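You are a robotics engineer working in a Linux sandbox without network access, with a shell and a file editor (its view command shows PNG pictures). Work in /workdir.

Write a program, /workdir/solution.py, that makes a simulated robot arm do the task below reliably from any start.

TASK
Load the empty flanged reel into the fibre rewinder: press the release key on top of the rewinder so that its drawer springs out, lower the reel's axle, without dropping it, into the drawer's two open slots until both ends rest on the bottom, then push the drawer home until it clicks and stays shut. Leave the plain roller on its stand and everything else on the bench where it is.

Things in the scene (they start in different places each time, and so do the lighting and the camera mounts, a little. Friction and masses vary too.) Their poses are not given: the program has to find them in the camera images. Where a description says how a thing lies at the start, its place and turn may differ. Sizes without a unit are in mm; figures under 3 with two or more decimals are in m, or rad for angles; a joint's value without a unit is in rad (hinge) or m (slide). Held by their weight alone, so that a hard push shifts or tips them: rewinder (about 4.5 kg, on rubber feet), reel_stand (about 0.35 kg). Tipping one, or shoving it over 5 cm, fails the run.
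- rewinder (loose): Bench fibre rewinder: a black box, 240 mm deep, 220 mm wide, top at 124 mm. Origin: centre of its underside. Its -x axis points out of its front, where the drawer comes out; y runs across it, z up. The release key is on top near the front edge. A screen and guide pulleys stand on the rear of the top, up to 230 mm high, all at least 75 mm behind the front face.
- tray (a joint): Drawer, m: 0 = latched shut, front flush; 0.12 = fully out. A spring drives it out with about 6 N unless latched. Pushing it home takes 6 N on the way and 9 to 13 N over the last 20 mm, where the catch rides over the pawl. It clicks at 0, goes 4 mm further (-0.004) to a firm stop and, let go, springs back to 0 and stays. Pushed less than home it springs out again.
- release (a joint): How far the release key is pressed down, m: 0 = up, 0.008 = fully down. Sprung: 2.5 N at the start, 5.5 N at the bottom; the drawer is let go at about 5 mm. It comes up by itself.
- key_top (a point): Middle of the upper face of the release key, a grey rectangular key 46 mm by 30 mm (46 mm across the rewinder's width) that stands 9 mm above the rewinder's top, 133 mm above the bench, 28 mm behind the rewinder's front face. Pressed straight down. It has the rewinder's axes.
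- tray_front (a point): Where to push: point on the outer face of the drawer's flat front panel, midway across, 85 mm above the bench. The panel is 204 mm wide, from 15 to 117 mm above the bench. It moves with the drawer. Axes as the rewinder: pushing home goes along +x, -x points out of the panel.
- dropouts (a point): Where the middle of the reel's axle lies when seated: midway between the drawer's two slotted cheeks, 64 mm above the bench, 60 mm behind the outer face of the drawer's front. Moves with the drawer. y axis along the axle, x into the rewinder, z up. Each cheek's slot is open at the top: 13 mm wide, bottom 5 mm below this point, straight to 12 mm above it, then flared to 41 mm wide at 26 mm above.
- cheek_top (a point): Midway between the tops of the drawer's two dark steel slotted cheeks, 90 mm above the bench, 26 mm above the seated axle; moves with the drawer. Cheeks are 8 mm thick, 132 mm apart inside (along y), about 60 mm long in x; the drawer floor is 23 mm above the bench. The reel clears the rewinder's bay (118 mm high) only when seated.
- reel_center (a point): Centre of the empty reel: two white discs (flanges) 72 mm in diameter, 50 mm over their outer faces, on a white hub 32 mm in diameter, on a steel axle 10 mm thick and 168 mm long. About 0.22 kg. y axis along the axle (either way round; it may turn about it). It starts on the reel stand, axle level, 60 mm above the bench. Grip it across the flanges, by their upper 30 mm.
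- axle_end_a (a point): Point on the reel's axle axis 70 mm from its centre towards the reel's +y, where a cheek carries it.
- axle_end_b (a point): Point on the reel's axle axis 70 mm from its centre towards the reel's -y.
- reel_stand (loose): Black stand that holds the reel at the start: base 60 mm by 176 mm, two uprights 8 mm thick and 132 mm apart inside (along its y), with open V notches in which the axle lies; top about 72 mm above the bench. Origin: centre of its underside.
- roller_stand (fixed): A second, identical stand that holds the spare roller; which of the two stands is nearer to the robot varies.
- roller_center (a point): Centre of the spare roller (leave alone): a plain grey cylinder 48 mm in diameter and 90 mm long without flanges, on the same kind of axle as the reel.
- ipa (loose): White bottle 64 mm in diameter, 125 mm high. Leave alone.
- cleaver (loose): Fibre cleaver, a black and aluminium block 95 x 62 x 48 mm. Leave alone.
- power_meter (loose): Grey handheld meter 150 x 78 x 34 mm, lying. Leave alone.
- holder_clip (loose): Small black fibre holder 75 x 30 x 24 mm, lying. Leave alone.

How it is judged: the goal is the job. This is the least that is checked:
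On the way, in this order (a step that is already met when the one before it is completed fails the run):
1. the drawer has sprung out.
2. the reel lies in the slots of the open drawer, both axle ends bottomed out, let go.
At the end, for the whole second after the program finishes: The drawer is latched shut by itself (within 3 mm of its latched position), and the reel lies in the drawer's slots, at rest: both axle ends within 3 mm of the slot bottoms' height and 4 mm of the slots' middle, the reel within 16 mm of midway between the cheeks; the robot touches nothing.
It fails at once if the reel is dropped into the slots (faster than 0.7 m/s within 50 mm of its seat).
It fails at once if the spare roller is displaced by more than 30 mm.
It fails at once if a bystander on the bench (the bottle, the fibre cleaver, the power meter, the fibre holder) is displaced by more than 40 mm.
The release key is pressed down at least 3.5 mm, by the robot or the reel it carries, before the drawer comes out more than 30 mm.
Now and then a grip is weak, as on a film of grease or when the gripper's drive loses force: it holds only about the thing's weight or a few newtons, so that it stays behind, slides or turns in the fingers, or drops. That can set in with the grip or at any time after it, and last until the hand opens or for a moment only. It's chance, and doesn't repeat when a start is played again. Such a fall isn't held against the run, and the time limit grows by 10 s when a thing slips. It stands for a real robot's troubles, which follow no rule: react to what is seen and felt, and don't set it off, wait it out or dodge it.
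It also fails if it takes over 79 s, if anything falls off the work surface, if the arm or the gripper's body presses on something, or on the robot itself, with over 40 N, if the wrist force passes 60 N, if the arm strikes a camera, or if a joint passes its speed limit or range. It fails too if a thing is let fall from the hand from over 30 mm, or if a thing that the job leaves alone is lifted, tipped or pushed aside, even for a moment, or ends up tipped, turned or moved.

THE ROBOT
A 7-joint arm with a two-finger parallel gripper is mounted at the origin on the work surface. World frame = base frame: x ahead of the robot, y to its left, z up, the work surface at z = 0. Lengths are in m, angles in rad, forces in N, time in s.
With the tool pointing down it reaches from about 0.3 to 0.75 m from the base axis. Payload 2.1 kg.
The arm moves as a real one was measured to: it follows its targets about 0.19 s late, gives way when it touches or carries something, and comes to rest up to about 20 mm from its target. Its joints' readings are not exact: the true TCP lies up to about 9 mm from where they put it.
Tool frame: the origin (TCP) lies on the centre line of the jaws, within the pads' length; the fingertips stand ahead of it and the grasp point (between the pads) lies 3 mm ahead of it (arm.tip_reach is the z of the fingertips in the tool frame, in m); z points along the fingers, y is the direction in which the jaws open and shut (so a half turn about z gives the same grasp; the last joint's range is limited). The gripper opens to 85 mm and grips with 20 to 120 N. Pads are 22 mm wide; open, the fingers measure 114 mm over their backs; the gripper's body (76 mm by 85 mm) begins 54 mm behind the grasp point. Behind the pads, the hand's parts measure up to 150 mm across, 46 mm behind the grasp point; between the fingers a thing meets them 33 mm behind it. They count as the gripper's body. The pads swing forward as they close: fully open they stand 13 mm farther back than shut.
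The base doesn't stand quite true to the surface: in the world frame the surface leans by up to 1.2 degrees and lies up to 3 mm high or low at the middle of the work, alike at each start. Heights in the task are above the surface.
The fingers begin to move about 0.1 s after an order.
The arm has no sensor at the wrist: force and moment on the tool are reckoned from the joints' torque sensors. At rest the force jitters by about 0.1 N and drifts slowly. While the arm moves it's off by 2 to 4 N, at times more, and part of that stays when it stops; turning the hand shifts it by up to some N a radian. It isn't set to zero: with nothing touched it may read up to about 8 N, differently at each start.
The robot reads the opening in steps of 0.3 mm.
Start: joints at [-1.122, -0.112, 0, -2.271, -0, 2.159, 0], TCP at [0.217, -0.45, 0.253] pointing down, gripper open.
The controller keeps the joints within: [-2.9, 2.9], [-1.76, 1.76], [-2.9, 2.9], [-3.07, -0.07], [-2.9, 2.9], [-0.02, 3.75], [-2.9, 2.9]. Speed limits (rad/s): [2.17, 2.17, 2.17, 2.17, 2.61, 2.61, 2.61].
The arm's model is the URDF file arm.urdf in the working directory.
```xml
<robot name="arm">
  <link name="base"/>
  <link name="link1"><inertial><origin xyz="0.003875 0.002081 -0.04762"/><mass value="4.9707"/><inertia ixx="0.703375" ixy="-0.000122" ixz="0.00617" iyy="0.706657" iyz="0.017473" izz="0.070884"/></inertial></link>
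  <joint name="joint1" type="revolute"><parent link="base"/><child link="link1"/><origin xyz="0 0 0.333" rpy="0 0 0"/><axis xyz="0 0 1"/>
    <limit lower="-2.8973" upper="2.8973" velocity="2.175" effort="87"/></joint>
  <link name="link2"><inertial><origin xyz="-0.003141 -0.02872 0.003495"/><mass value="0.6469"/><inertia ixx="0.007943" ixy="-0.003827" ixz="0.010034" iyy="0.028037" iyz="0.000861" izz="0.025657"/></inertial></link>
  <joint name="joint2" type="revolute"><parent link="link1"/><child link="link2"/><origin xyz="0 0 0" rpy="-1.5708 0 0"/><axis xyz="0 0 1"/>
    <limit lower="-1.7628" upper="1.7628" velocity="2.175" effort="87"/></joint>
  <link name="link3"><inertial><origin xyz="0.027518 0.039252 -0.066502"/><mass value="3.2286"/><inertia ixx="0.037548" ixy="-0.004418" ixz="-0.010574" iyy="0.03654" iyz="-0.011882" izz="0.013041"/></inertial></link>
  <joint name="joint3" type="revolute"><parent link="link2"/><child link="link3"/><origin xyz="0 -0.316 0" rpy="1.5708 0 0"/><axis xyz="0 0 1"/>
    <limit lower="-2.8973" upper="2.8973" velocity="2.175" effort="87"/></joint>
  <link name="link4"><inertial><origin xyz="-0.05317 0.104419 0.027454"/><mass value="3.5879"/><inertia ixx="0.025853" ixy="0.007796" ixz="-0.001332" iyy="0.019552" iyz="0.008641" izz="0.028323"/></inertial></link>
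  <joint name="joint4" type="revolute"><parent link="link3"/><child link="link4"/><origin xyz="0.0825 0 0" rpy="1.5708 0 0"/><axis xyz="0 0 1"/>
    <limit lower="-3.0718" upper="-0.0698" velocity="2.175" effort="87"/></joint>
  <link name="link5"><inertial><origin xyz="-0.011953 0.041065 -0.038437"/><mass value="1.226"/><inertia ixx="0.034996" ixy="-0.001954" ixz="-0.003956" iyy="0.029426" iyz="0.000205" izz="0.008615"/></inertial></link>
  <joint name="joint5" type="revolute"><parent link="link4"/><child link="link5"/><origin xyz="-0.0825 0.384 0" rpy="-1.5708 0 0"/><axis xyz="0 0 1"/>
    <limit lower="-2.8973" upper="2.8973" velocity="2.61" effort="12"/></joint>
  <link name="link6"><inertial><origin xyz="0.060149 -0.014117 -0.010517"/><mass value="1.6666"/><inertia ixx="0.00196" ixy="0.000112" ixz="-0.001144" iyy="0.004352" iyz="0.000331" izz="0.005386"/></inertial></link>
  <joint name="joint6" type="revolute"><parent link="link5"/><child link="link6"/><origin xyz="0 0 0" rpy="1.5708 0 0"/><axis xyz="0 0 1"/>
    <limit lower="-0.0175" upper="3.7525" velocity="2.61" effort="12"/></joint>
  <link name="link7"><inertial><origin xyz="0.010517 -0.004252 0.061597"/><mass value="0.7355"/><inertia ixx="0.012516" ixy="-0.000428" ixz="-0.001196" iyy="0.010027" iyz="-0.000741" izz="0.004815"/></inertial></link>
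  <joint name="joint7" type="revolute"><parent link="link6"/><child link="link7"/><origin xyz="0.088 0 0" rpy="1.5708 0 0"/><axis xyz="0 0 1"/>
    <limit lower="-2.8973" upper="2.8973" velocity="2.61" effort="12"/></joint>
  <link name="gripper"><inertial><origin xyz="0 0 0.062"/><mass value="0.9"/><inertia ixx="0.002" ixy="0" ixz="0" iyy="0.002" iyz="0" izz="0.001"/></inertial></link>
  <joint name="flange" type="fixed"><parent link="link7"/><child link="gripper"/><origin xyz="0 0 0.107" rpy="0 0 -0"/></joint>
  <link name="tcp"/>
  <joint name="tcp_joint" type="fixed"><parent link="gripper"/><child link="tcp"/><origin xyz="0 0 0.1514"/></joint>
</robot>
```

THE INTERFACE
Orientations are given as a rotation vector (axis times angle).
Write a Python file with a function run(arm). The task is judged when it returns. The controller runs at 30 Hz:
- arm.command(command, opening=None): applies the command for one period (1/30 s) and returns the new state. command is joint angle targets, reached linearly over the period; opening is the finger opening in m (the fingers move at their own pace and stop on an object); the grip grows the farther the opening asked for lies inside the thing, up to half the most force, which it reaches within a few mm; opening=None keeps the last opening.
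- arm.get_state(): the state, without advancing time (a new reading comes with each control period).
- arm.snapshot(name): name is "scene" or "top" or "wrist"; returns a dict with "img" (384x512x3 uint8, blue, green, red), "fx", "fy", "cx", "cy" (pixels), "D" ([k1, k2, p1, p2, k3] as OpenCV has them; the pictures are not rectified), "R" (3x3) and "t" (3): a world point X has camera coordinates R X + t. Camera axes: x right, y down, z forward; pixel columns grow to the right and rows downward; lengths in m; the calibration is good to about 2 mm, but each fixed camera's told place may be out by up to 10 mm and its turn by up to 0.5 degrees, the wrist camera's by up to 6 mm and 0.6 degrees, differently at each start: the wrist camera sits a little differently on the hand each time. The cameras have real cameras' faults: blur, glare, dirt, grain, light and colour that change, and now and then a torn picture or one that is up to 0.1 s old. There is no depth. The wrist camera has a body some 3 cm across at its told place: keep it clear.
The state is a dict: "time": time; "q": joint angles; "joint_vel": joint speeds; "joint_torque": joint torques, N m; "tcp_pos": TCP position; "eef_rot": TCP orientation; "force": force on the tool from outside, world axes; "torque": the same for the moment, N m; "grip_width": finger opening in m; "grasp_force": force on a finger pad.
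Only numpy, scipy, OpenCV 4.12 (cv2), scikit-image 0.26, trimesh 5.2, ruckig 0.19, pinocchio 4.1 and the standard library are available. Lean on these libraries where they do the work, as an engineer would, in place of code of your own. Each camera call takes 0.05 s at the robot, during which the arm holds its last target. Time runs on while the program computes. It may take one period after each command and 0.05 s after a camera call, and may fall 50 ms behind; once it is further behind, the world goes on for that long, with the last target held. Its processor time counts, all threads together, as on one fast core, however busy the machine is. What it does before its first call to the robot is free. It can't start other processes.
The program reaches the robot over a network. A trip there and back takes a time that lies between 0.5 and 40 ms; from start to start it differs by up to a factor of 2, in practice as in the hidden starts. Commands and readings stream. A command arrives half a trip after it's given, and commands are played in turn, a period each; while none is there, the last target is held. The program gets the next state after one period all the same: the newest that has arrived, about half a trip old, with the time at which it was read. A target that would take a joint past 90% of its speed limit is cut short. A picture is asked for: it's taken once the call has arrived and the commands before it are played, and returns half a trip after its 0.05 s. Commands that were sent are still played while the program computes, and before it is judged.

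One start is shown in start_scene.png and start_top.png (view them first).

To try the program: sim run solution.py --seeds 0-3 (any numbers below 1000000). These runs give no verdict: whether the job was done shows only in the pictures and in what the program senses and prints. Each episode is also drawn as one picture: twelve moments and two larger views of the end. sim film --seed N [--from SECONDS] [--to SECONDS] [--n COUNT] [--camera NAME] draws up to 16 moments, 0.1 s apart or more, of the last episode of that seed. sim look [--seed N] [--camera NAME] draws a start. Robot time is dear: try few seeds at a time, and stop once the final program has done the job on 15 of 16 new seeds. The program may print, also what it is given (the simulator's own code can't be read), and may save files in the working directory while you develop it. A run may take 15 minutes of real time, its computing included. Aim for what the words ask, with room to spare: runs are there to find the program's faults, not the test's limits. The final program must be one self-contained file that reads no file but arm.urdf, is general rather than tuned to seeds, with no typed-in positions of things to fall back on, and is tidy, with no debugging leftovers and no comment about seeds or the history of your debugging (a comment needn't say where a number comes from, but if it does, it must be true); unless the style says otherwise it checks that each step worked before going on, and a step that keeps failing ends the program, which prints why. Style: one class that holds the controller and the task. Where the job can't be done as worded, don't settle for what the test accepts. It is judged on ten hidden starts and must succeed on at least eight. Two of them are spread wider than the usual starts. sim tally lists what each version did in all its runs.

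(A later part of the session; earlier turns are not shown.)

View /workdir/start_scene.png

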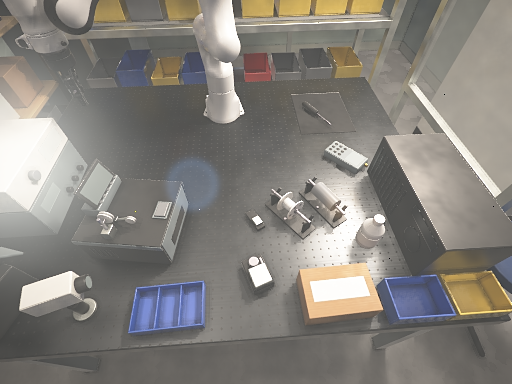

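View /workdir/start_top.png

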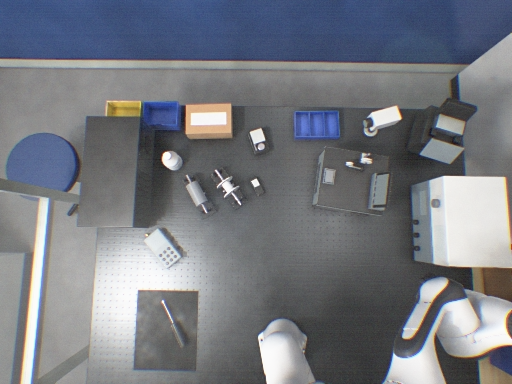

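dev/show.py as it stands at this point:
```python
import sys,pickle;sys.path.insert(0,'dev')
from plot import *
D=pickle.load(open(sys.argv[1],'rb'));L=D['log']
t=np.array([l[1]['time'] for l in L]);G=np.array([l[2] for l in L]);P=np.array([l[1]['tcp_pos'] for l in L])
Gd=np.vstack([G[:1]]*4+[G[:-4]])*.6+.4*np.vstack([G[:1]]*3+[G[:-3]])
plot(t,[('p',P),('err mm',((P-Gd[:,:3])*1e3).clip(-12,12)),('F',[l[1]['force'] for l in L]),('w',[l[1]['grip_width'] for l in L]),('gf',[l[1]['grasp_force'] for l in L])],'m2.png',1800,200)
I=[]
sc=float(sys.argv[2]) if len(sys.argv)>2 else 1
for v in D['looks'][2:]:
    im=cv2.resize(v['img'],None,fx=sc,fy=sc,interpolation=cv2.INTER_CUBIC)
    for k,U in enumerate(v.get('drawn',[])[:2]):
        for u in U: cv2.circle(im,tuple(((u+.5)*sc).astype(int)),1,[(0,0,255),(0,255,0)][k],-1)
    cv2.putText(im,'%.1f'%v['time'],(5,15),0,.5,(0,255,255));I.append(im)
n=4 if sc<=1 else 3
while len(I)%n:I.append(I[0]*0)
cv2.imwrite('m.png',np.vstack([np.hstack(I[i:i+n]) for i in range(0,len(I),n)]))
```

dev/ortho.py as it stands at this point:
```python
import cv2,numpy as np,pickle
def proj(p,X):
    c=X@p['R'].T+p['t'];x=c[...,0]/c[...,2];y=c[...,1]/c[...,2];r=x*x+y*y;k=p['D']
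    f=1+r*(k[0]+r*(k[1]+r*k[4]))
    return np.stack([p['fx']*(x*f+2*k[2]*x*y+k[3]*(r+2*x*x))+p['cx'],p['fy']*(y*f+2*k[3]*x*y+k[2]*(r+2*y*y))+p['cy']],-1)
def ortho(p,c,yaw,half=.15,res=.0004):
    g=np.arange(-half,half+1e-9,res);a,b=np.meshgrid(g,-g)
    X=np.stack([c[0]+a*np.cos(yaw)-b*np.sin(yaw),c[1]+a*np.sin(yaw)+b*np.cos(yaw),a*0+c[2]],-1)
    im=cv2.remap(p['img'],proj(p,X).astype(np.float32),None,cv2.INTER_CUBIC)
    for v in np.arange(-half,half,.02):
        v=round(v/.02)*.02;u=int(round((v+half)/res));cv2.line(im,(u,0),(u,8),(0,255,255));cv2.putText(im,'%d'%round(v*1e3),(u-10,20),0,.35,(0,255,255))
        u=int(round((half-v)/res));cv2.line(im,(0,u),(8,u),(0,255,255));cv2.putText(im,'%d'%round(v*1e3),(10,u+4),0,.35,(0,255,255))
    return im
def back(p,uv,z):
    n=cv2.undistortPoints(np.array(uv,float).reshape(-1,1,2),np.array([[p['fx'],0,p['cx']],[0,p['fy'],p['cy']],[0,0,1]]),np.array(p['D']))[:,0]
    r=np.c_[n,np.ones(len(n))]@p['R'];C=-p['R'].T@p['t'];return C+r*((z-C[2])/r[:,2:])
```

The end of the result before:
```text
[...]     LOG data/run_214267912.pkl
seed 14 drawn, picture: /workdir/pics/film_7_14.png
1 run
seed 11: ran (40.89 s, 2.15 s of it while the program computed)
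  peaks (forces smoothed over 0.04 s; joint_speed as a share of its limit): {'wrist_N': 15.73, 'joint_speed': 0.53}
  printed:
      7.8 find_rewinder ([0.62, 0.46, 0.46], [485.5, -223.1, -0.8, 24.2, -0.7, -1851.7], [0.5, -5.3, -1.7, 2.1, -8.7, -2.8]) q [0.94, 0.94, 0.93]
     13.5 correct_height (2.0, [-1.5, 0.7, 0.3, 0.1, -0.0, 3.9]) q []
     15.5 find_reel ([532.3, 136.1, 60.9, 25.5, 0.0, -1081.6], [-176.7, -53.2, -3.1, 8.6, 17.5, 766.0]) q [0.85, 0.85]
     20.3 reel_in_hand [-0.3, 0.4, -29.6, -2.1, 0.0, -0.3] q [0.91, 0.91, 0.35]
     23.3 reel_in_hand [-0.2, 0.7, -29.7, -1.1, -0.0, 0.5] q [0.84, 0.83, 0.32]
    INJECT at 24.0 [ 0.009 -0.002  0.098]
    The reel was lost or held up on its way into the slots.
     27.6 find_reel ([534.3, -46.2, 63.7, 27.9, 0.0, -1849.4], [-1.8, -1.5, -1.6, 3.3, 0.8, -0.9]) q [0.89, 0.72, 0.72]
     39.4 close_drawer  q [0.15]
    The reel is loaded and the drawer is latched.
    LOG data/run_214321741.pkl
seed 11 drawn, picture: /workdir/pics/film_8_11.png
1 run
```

```bash
cd /workdir; sim film --seed 14 --from 23.5 --to 40 --n 16 --camera wrist; sim film --seed 12 --from 23.5 --to 46 --n 16 --camera top; sim tally; python3 dev/show.py data/run_214267912.pkl
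```

View /workdir/m.png

View /workdir/m2.png

View /workdir/pics/film_6_12.png

```text
picture: /workdir/pics/part_0_14.png
picture: /workdir/pics/part_1_12.png
version 1, dev/survey.py: 1 runs, on seeds 4; peak wrist force 1 N, highest fall 0 mm, largest shift of a thing to be left alone 0 mm
version 2, dev/try.py: 1 runs, on seeds 4; peak wrist force 21 N, highest fall 0 mm, largest shift of a thing to be left alone 0 mm
version 3, dev/try.py: 2 runs, on seeds 5-6; peak wrist force 17 N, highest fall 0 mm, largest shift of a thing to be left alone 0 mm
version 4, dev/try.py: 1 runs, on seeds 10; peak wrist force 18 N, highest fall 79 mm, largest shift of a thing to be left alone 4 mm
version 5, dev/try.py: 1 runs, on seeds 12; peak wrist force 21 N, highest fall 103 mm, largest shift of a thing to be left alone 68 mm
version 6, dev/try.py: 1 runs, on seeds 14; peak wrist force 24 N, highest fall 30 mm, largest shift of a thing to be left alone 0 mm
version 7, dev/try.py: 1 runs, on seeds 11; peak wrist force 16 N, highest fall 49 mm, largest shift of a thing to be left alone 0 mm
The program as it stands hasn't run.
```

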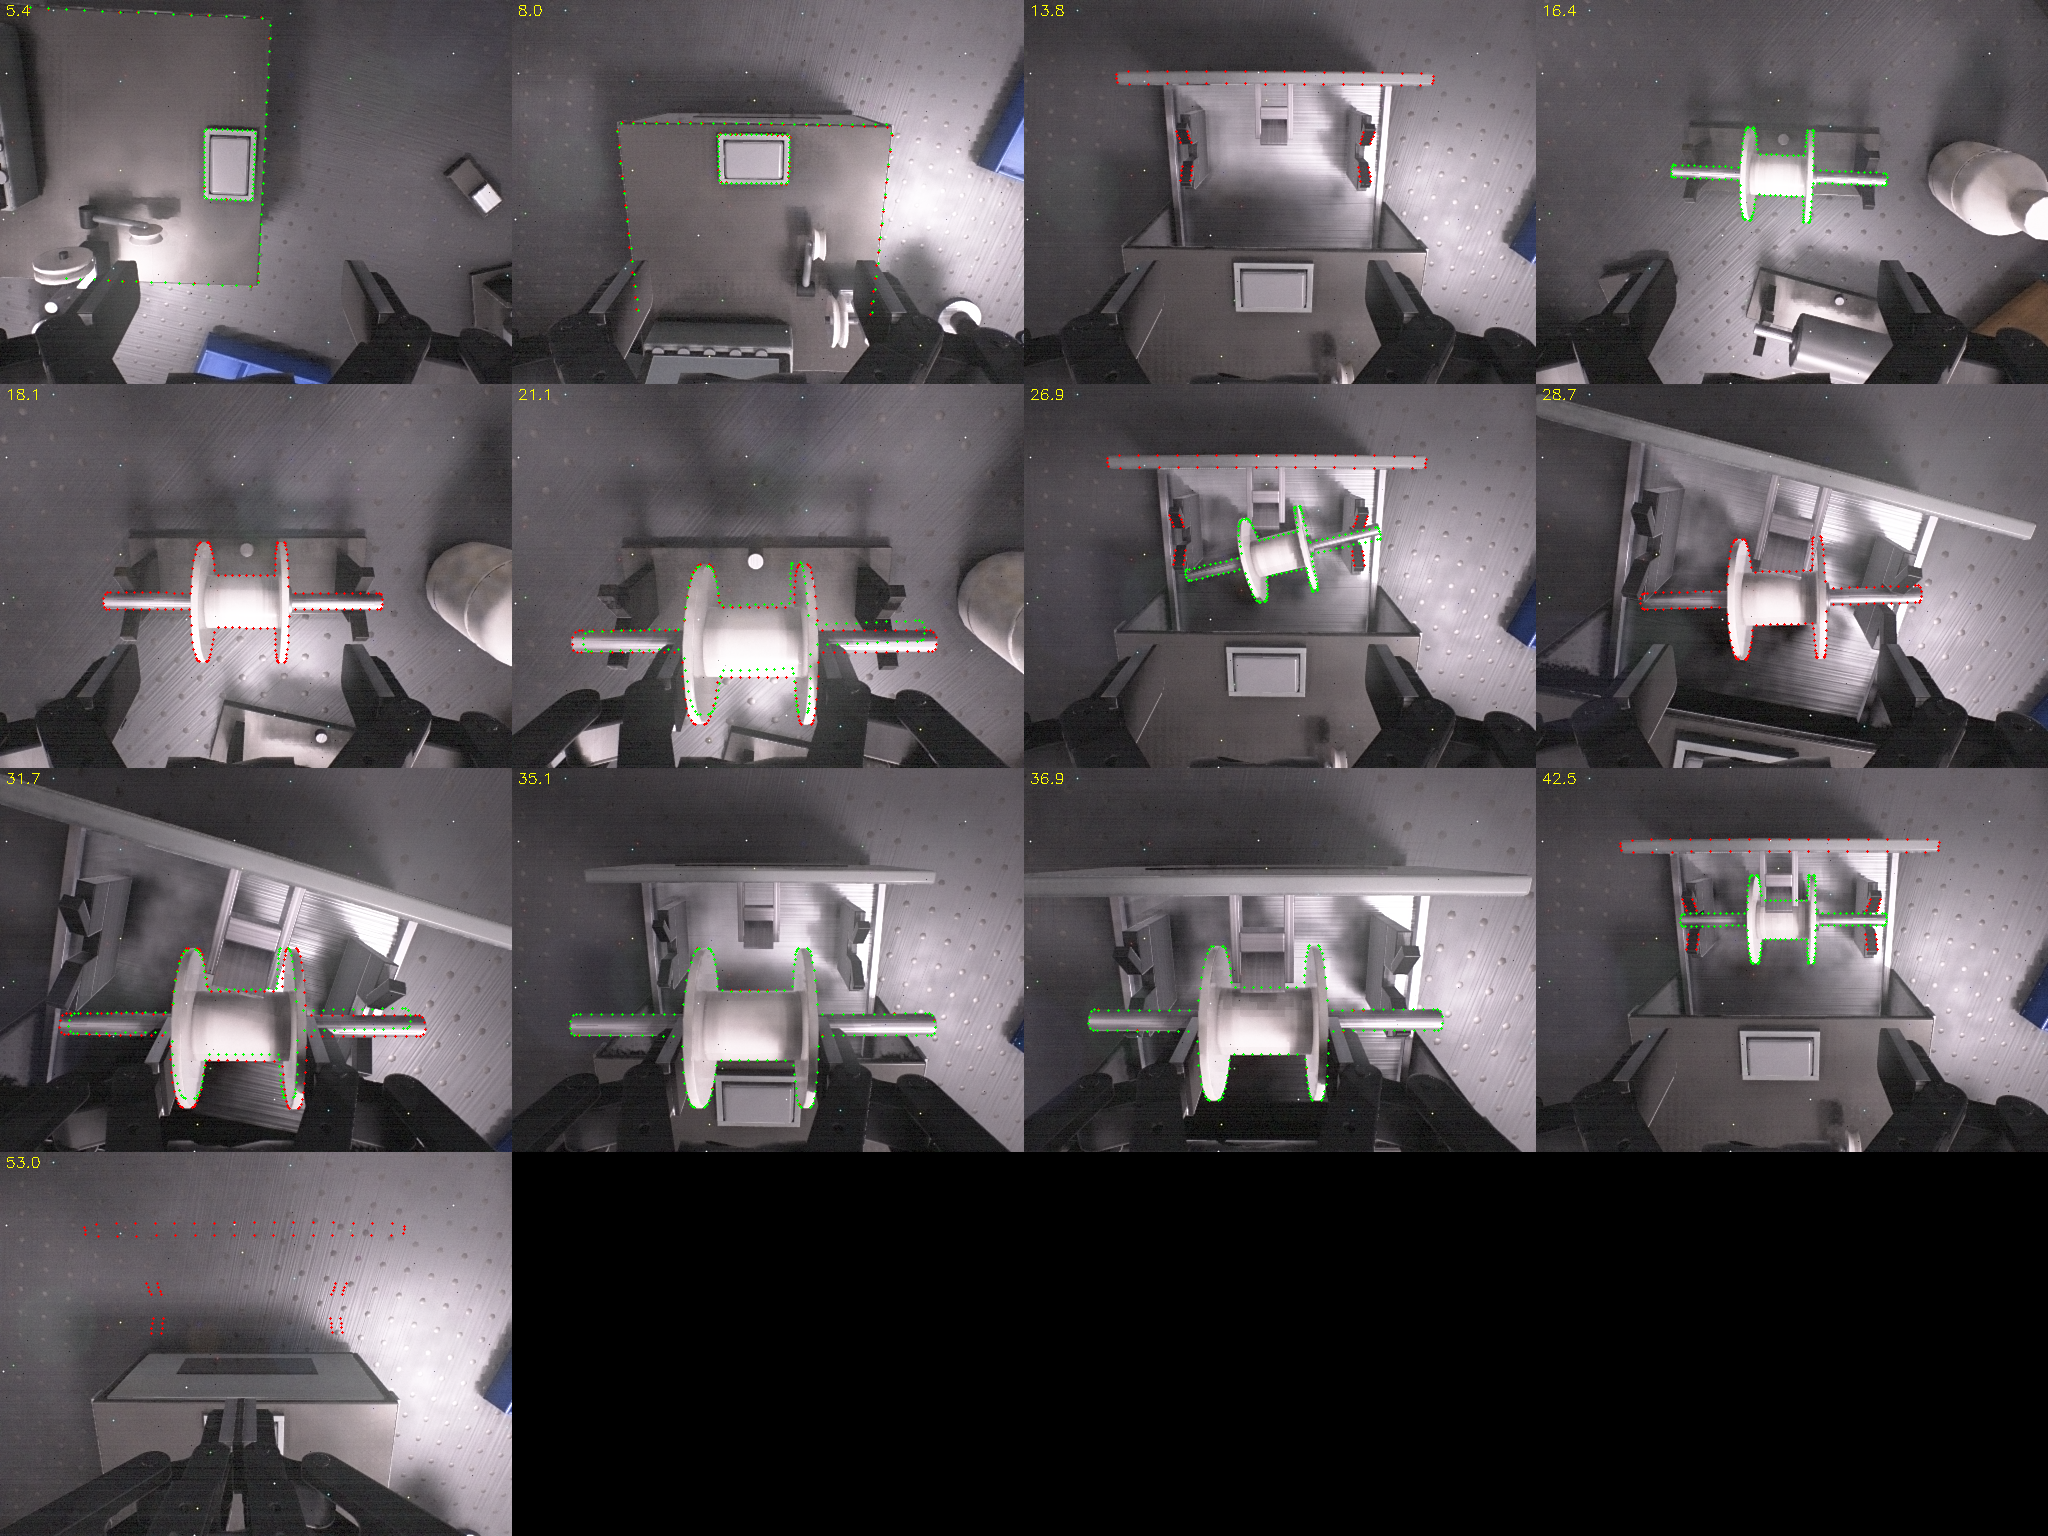

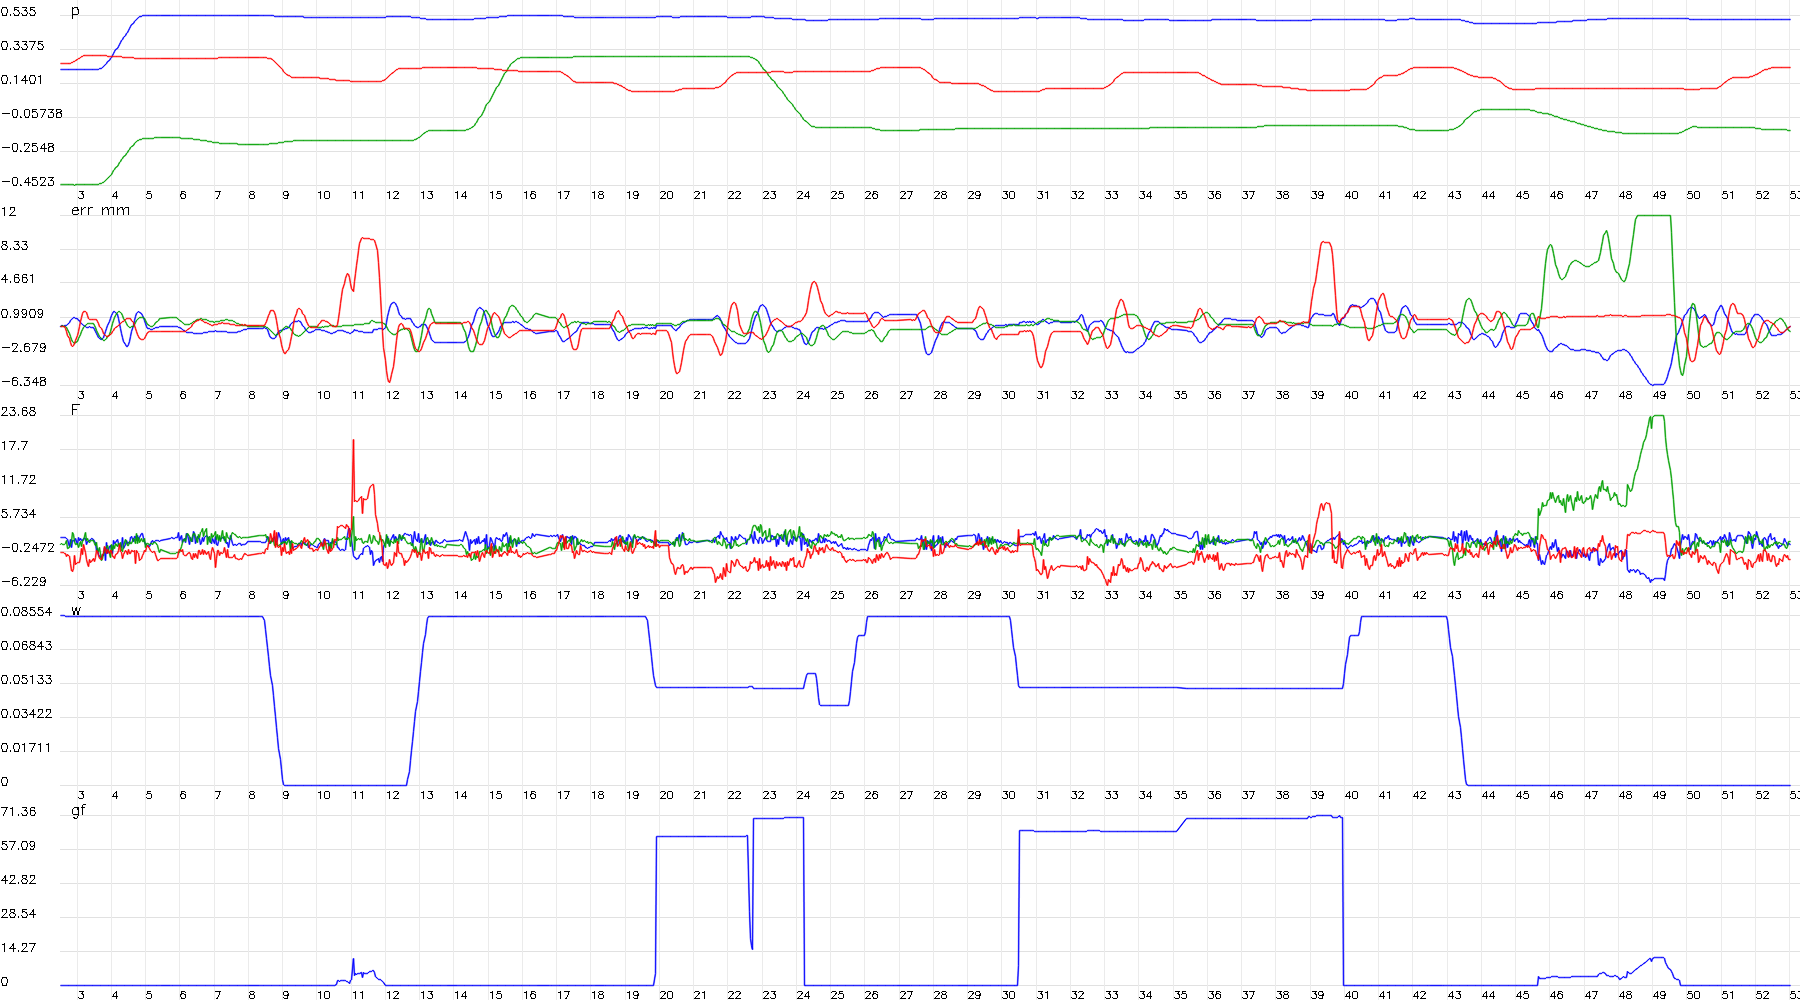

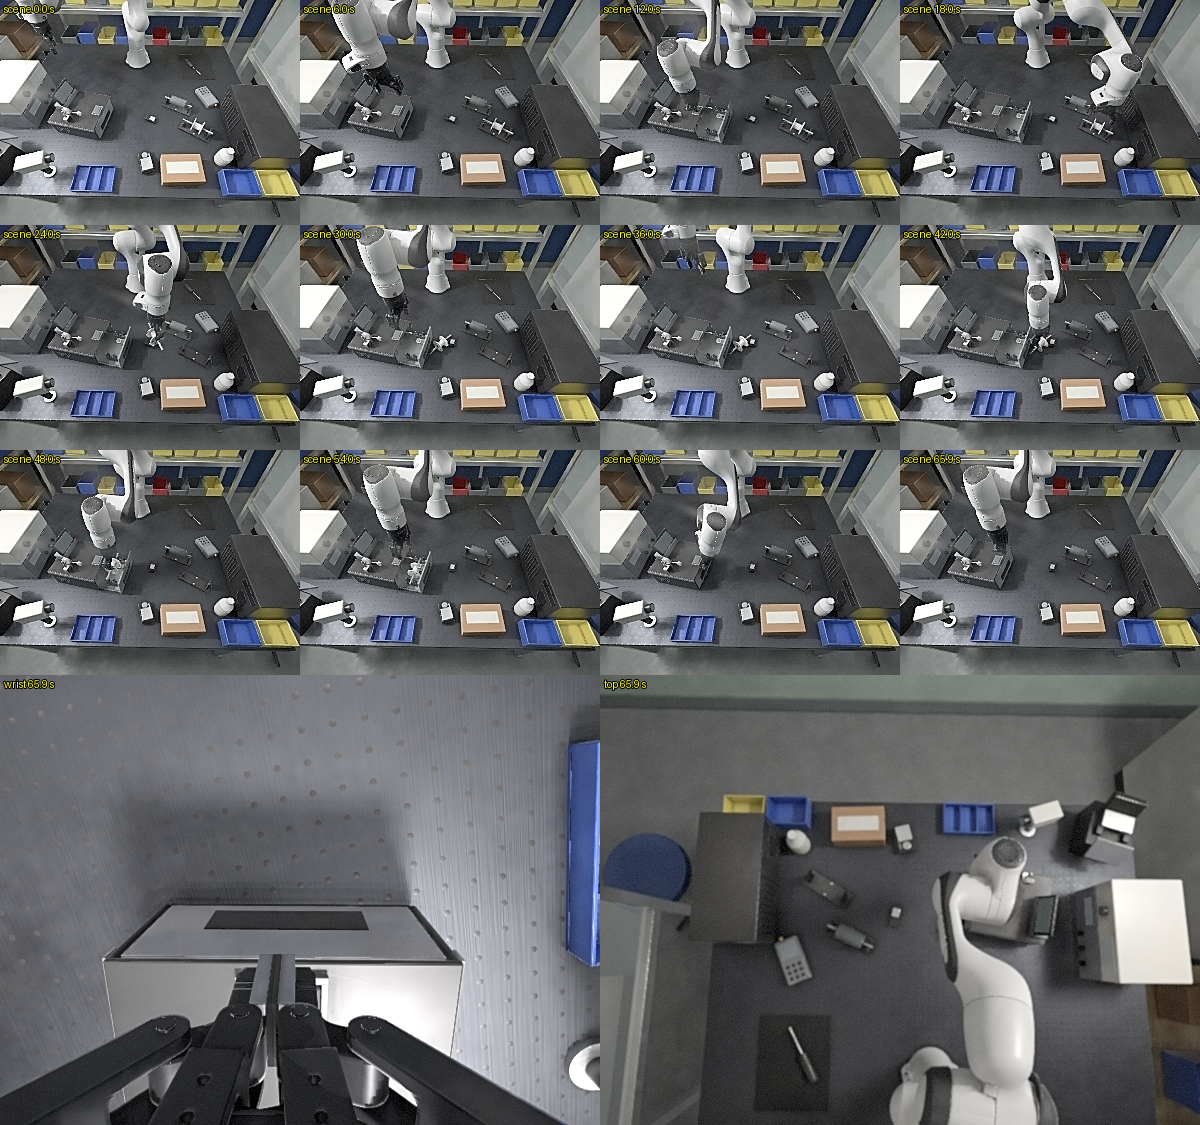

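```bash
cd /workdir; python3 - <<'E'
import sys,pickle,glob;sys.path.insert(0,'dev')
from ortho import *
np.set_printoptions(precision=3,suppress=True)
log,P=pickle.load(open('data/survey_0.pkl','rb'))
cv2.imwrite('m.png',np.hstack([cv2.resize(p['img'],None,fx=2,fy=2,interpolation=cv2.INTER_CUBIC) for p in P[:2]]))
for f in sorted(glob.glob('data/run_*.pkl')):
    L=pickle.load(open(f,'rb'))['log']
    print(f,[(round(l[1]['time'],1),round(l[1]['grasp_force'])) for a,l in zip(L,L[1:]) if l[3]==.04 and a[1]['grasp_force']>30 and abs(l[1]['grasp_force']-a[1]['grasp_force'])>4], (np.abs([l[1]['joint_vel'] for l in L]).max(0)))
E
```

View /workdir/m.png

View /workdir/pics/part_1_12.png

```text
data/run_213586892.pkl [] [1.019 0.524 0.08  0.701 0.825 0.677 1.278]
data/run_213985868.pkl [] [1.013 0.448 0.03  0.45  0.809 0.622 1.368]
data/run_213986758.pkl [] [0.821 0.58  0.024 0.679 0.86  0.594 1.385]
data/run_214107311.pkl [] [1.088 1.131 0.03  1.338 0.738 0.585 1.383]
data/run_214195218.pkl [] [0.917 1.03  0.031 0.968 0.767 0.571 2.056]
data/run_214267912.pkl [(22.6, 31), (22.6, 20), (35.4, 70)] [0.879 0.48  0.046 0.511 1.02  0.619 1.389]
data/run_214321741.pkl [] [1.023 0.524 0.029 0.476 0.746 0.636 1.376]
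```

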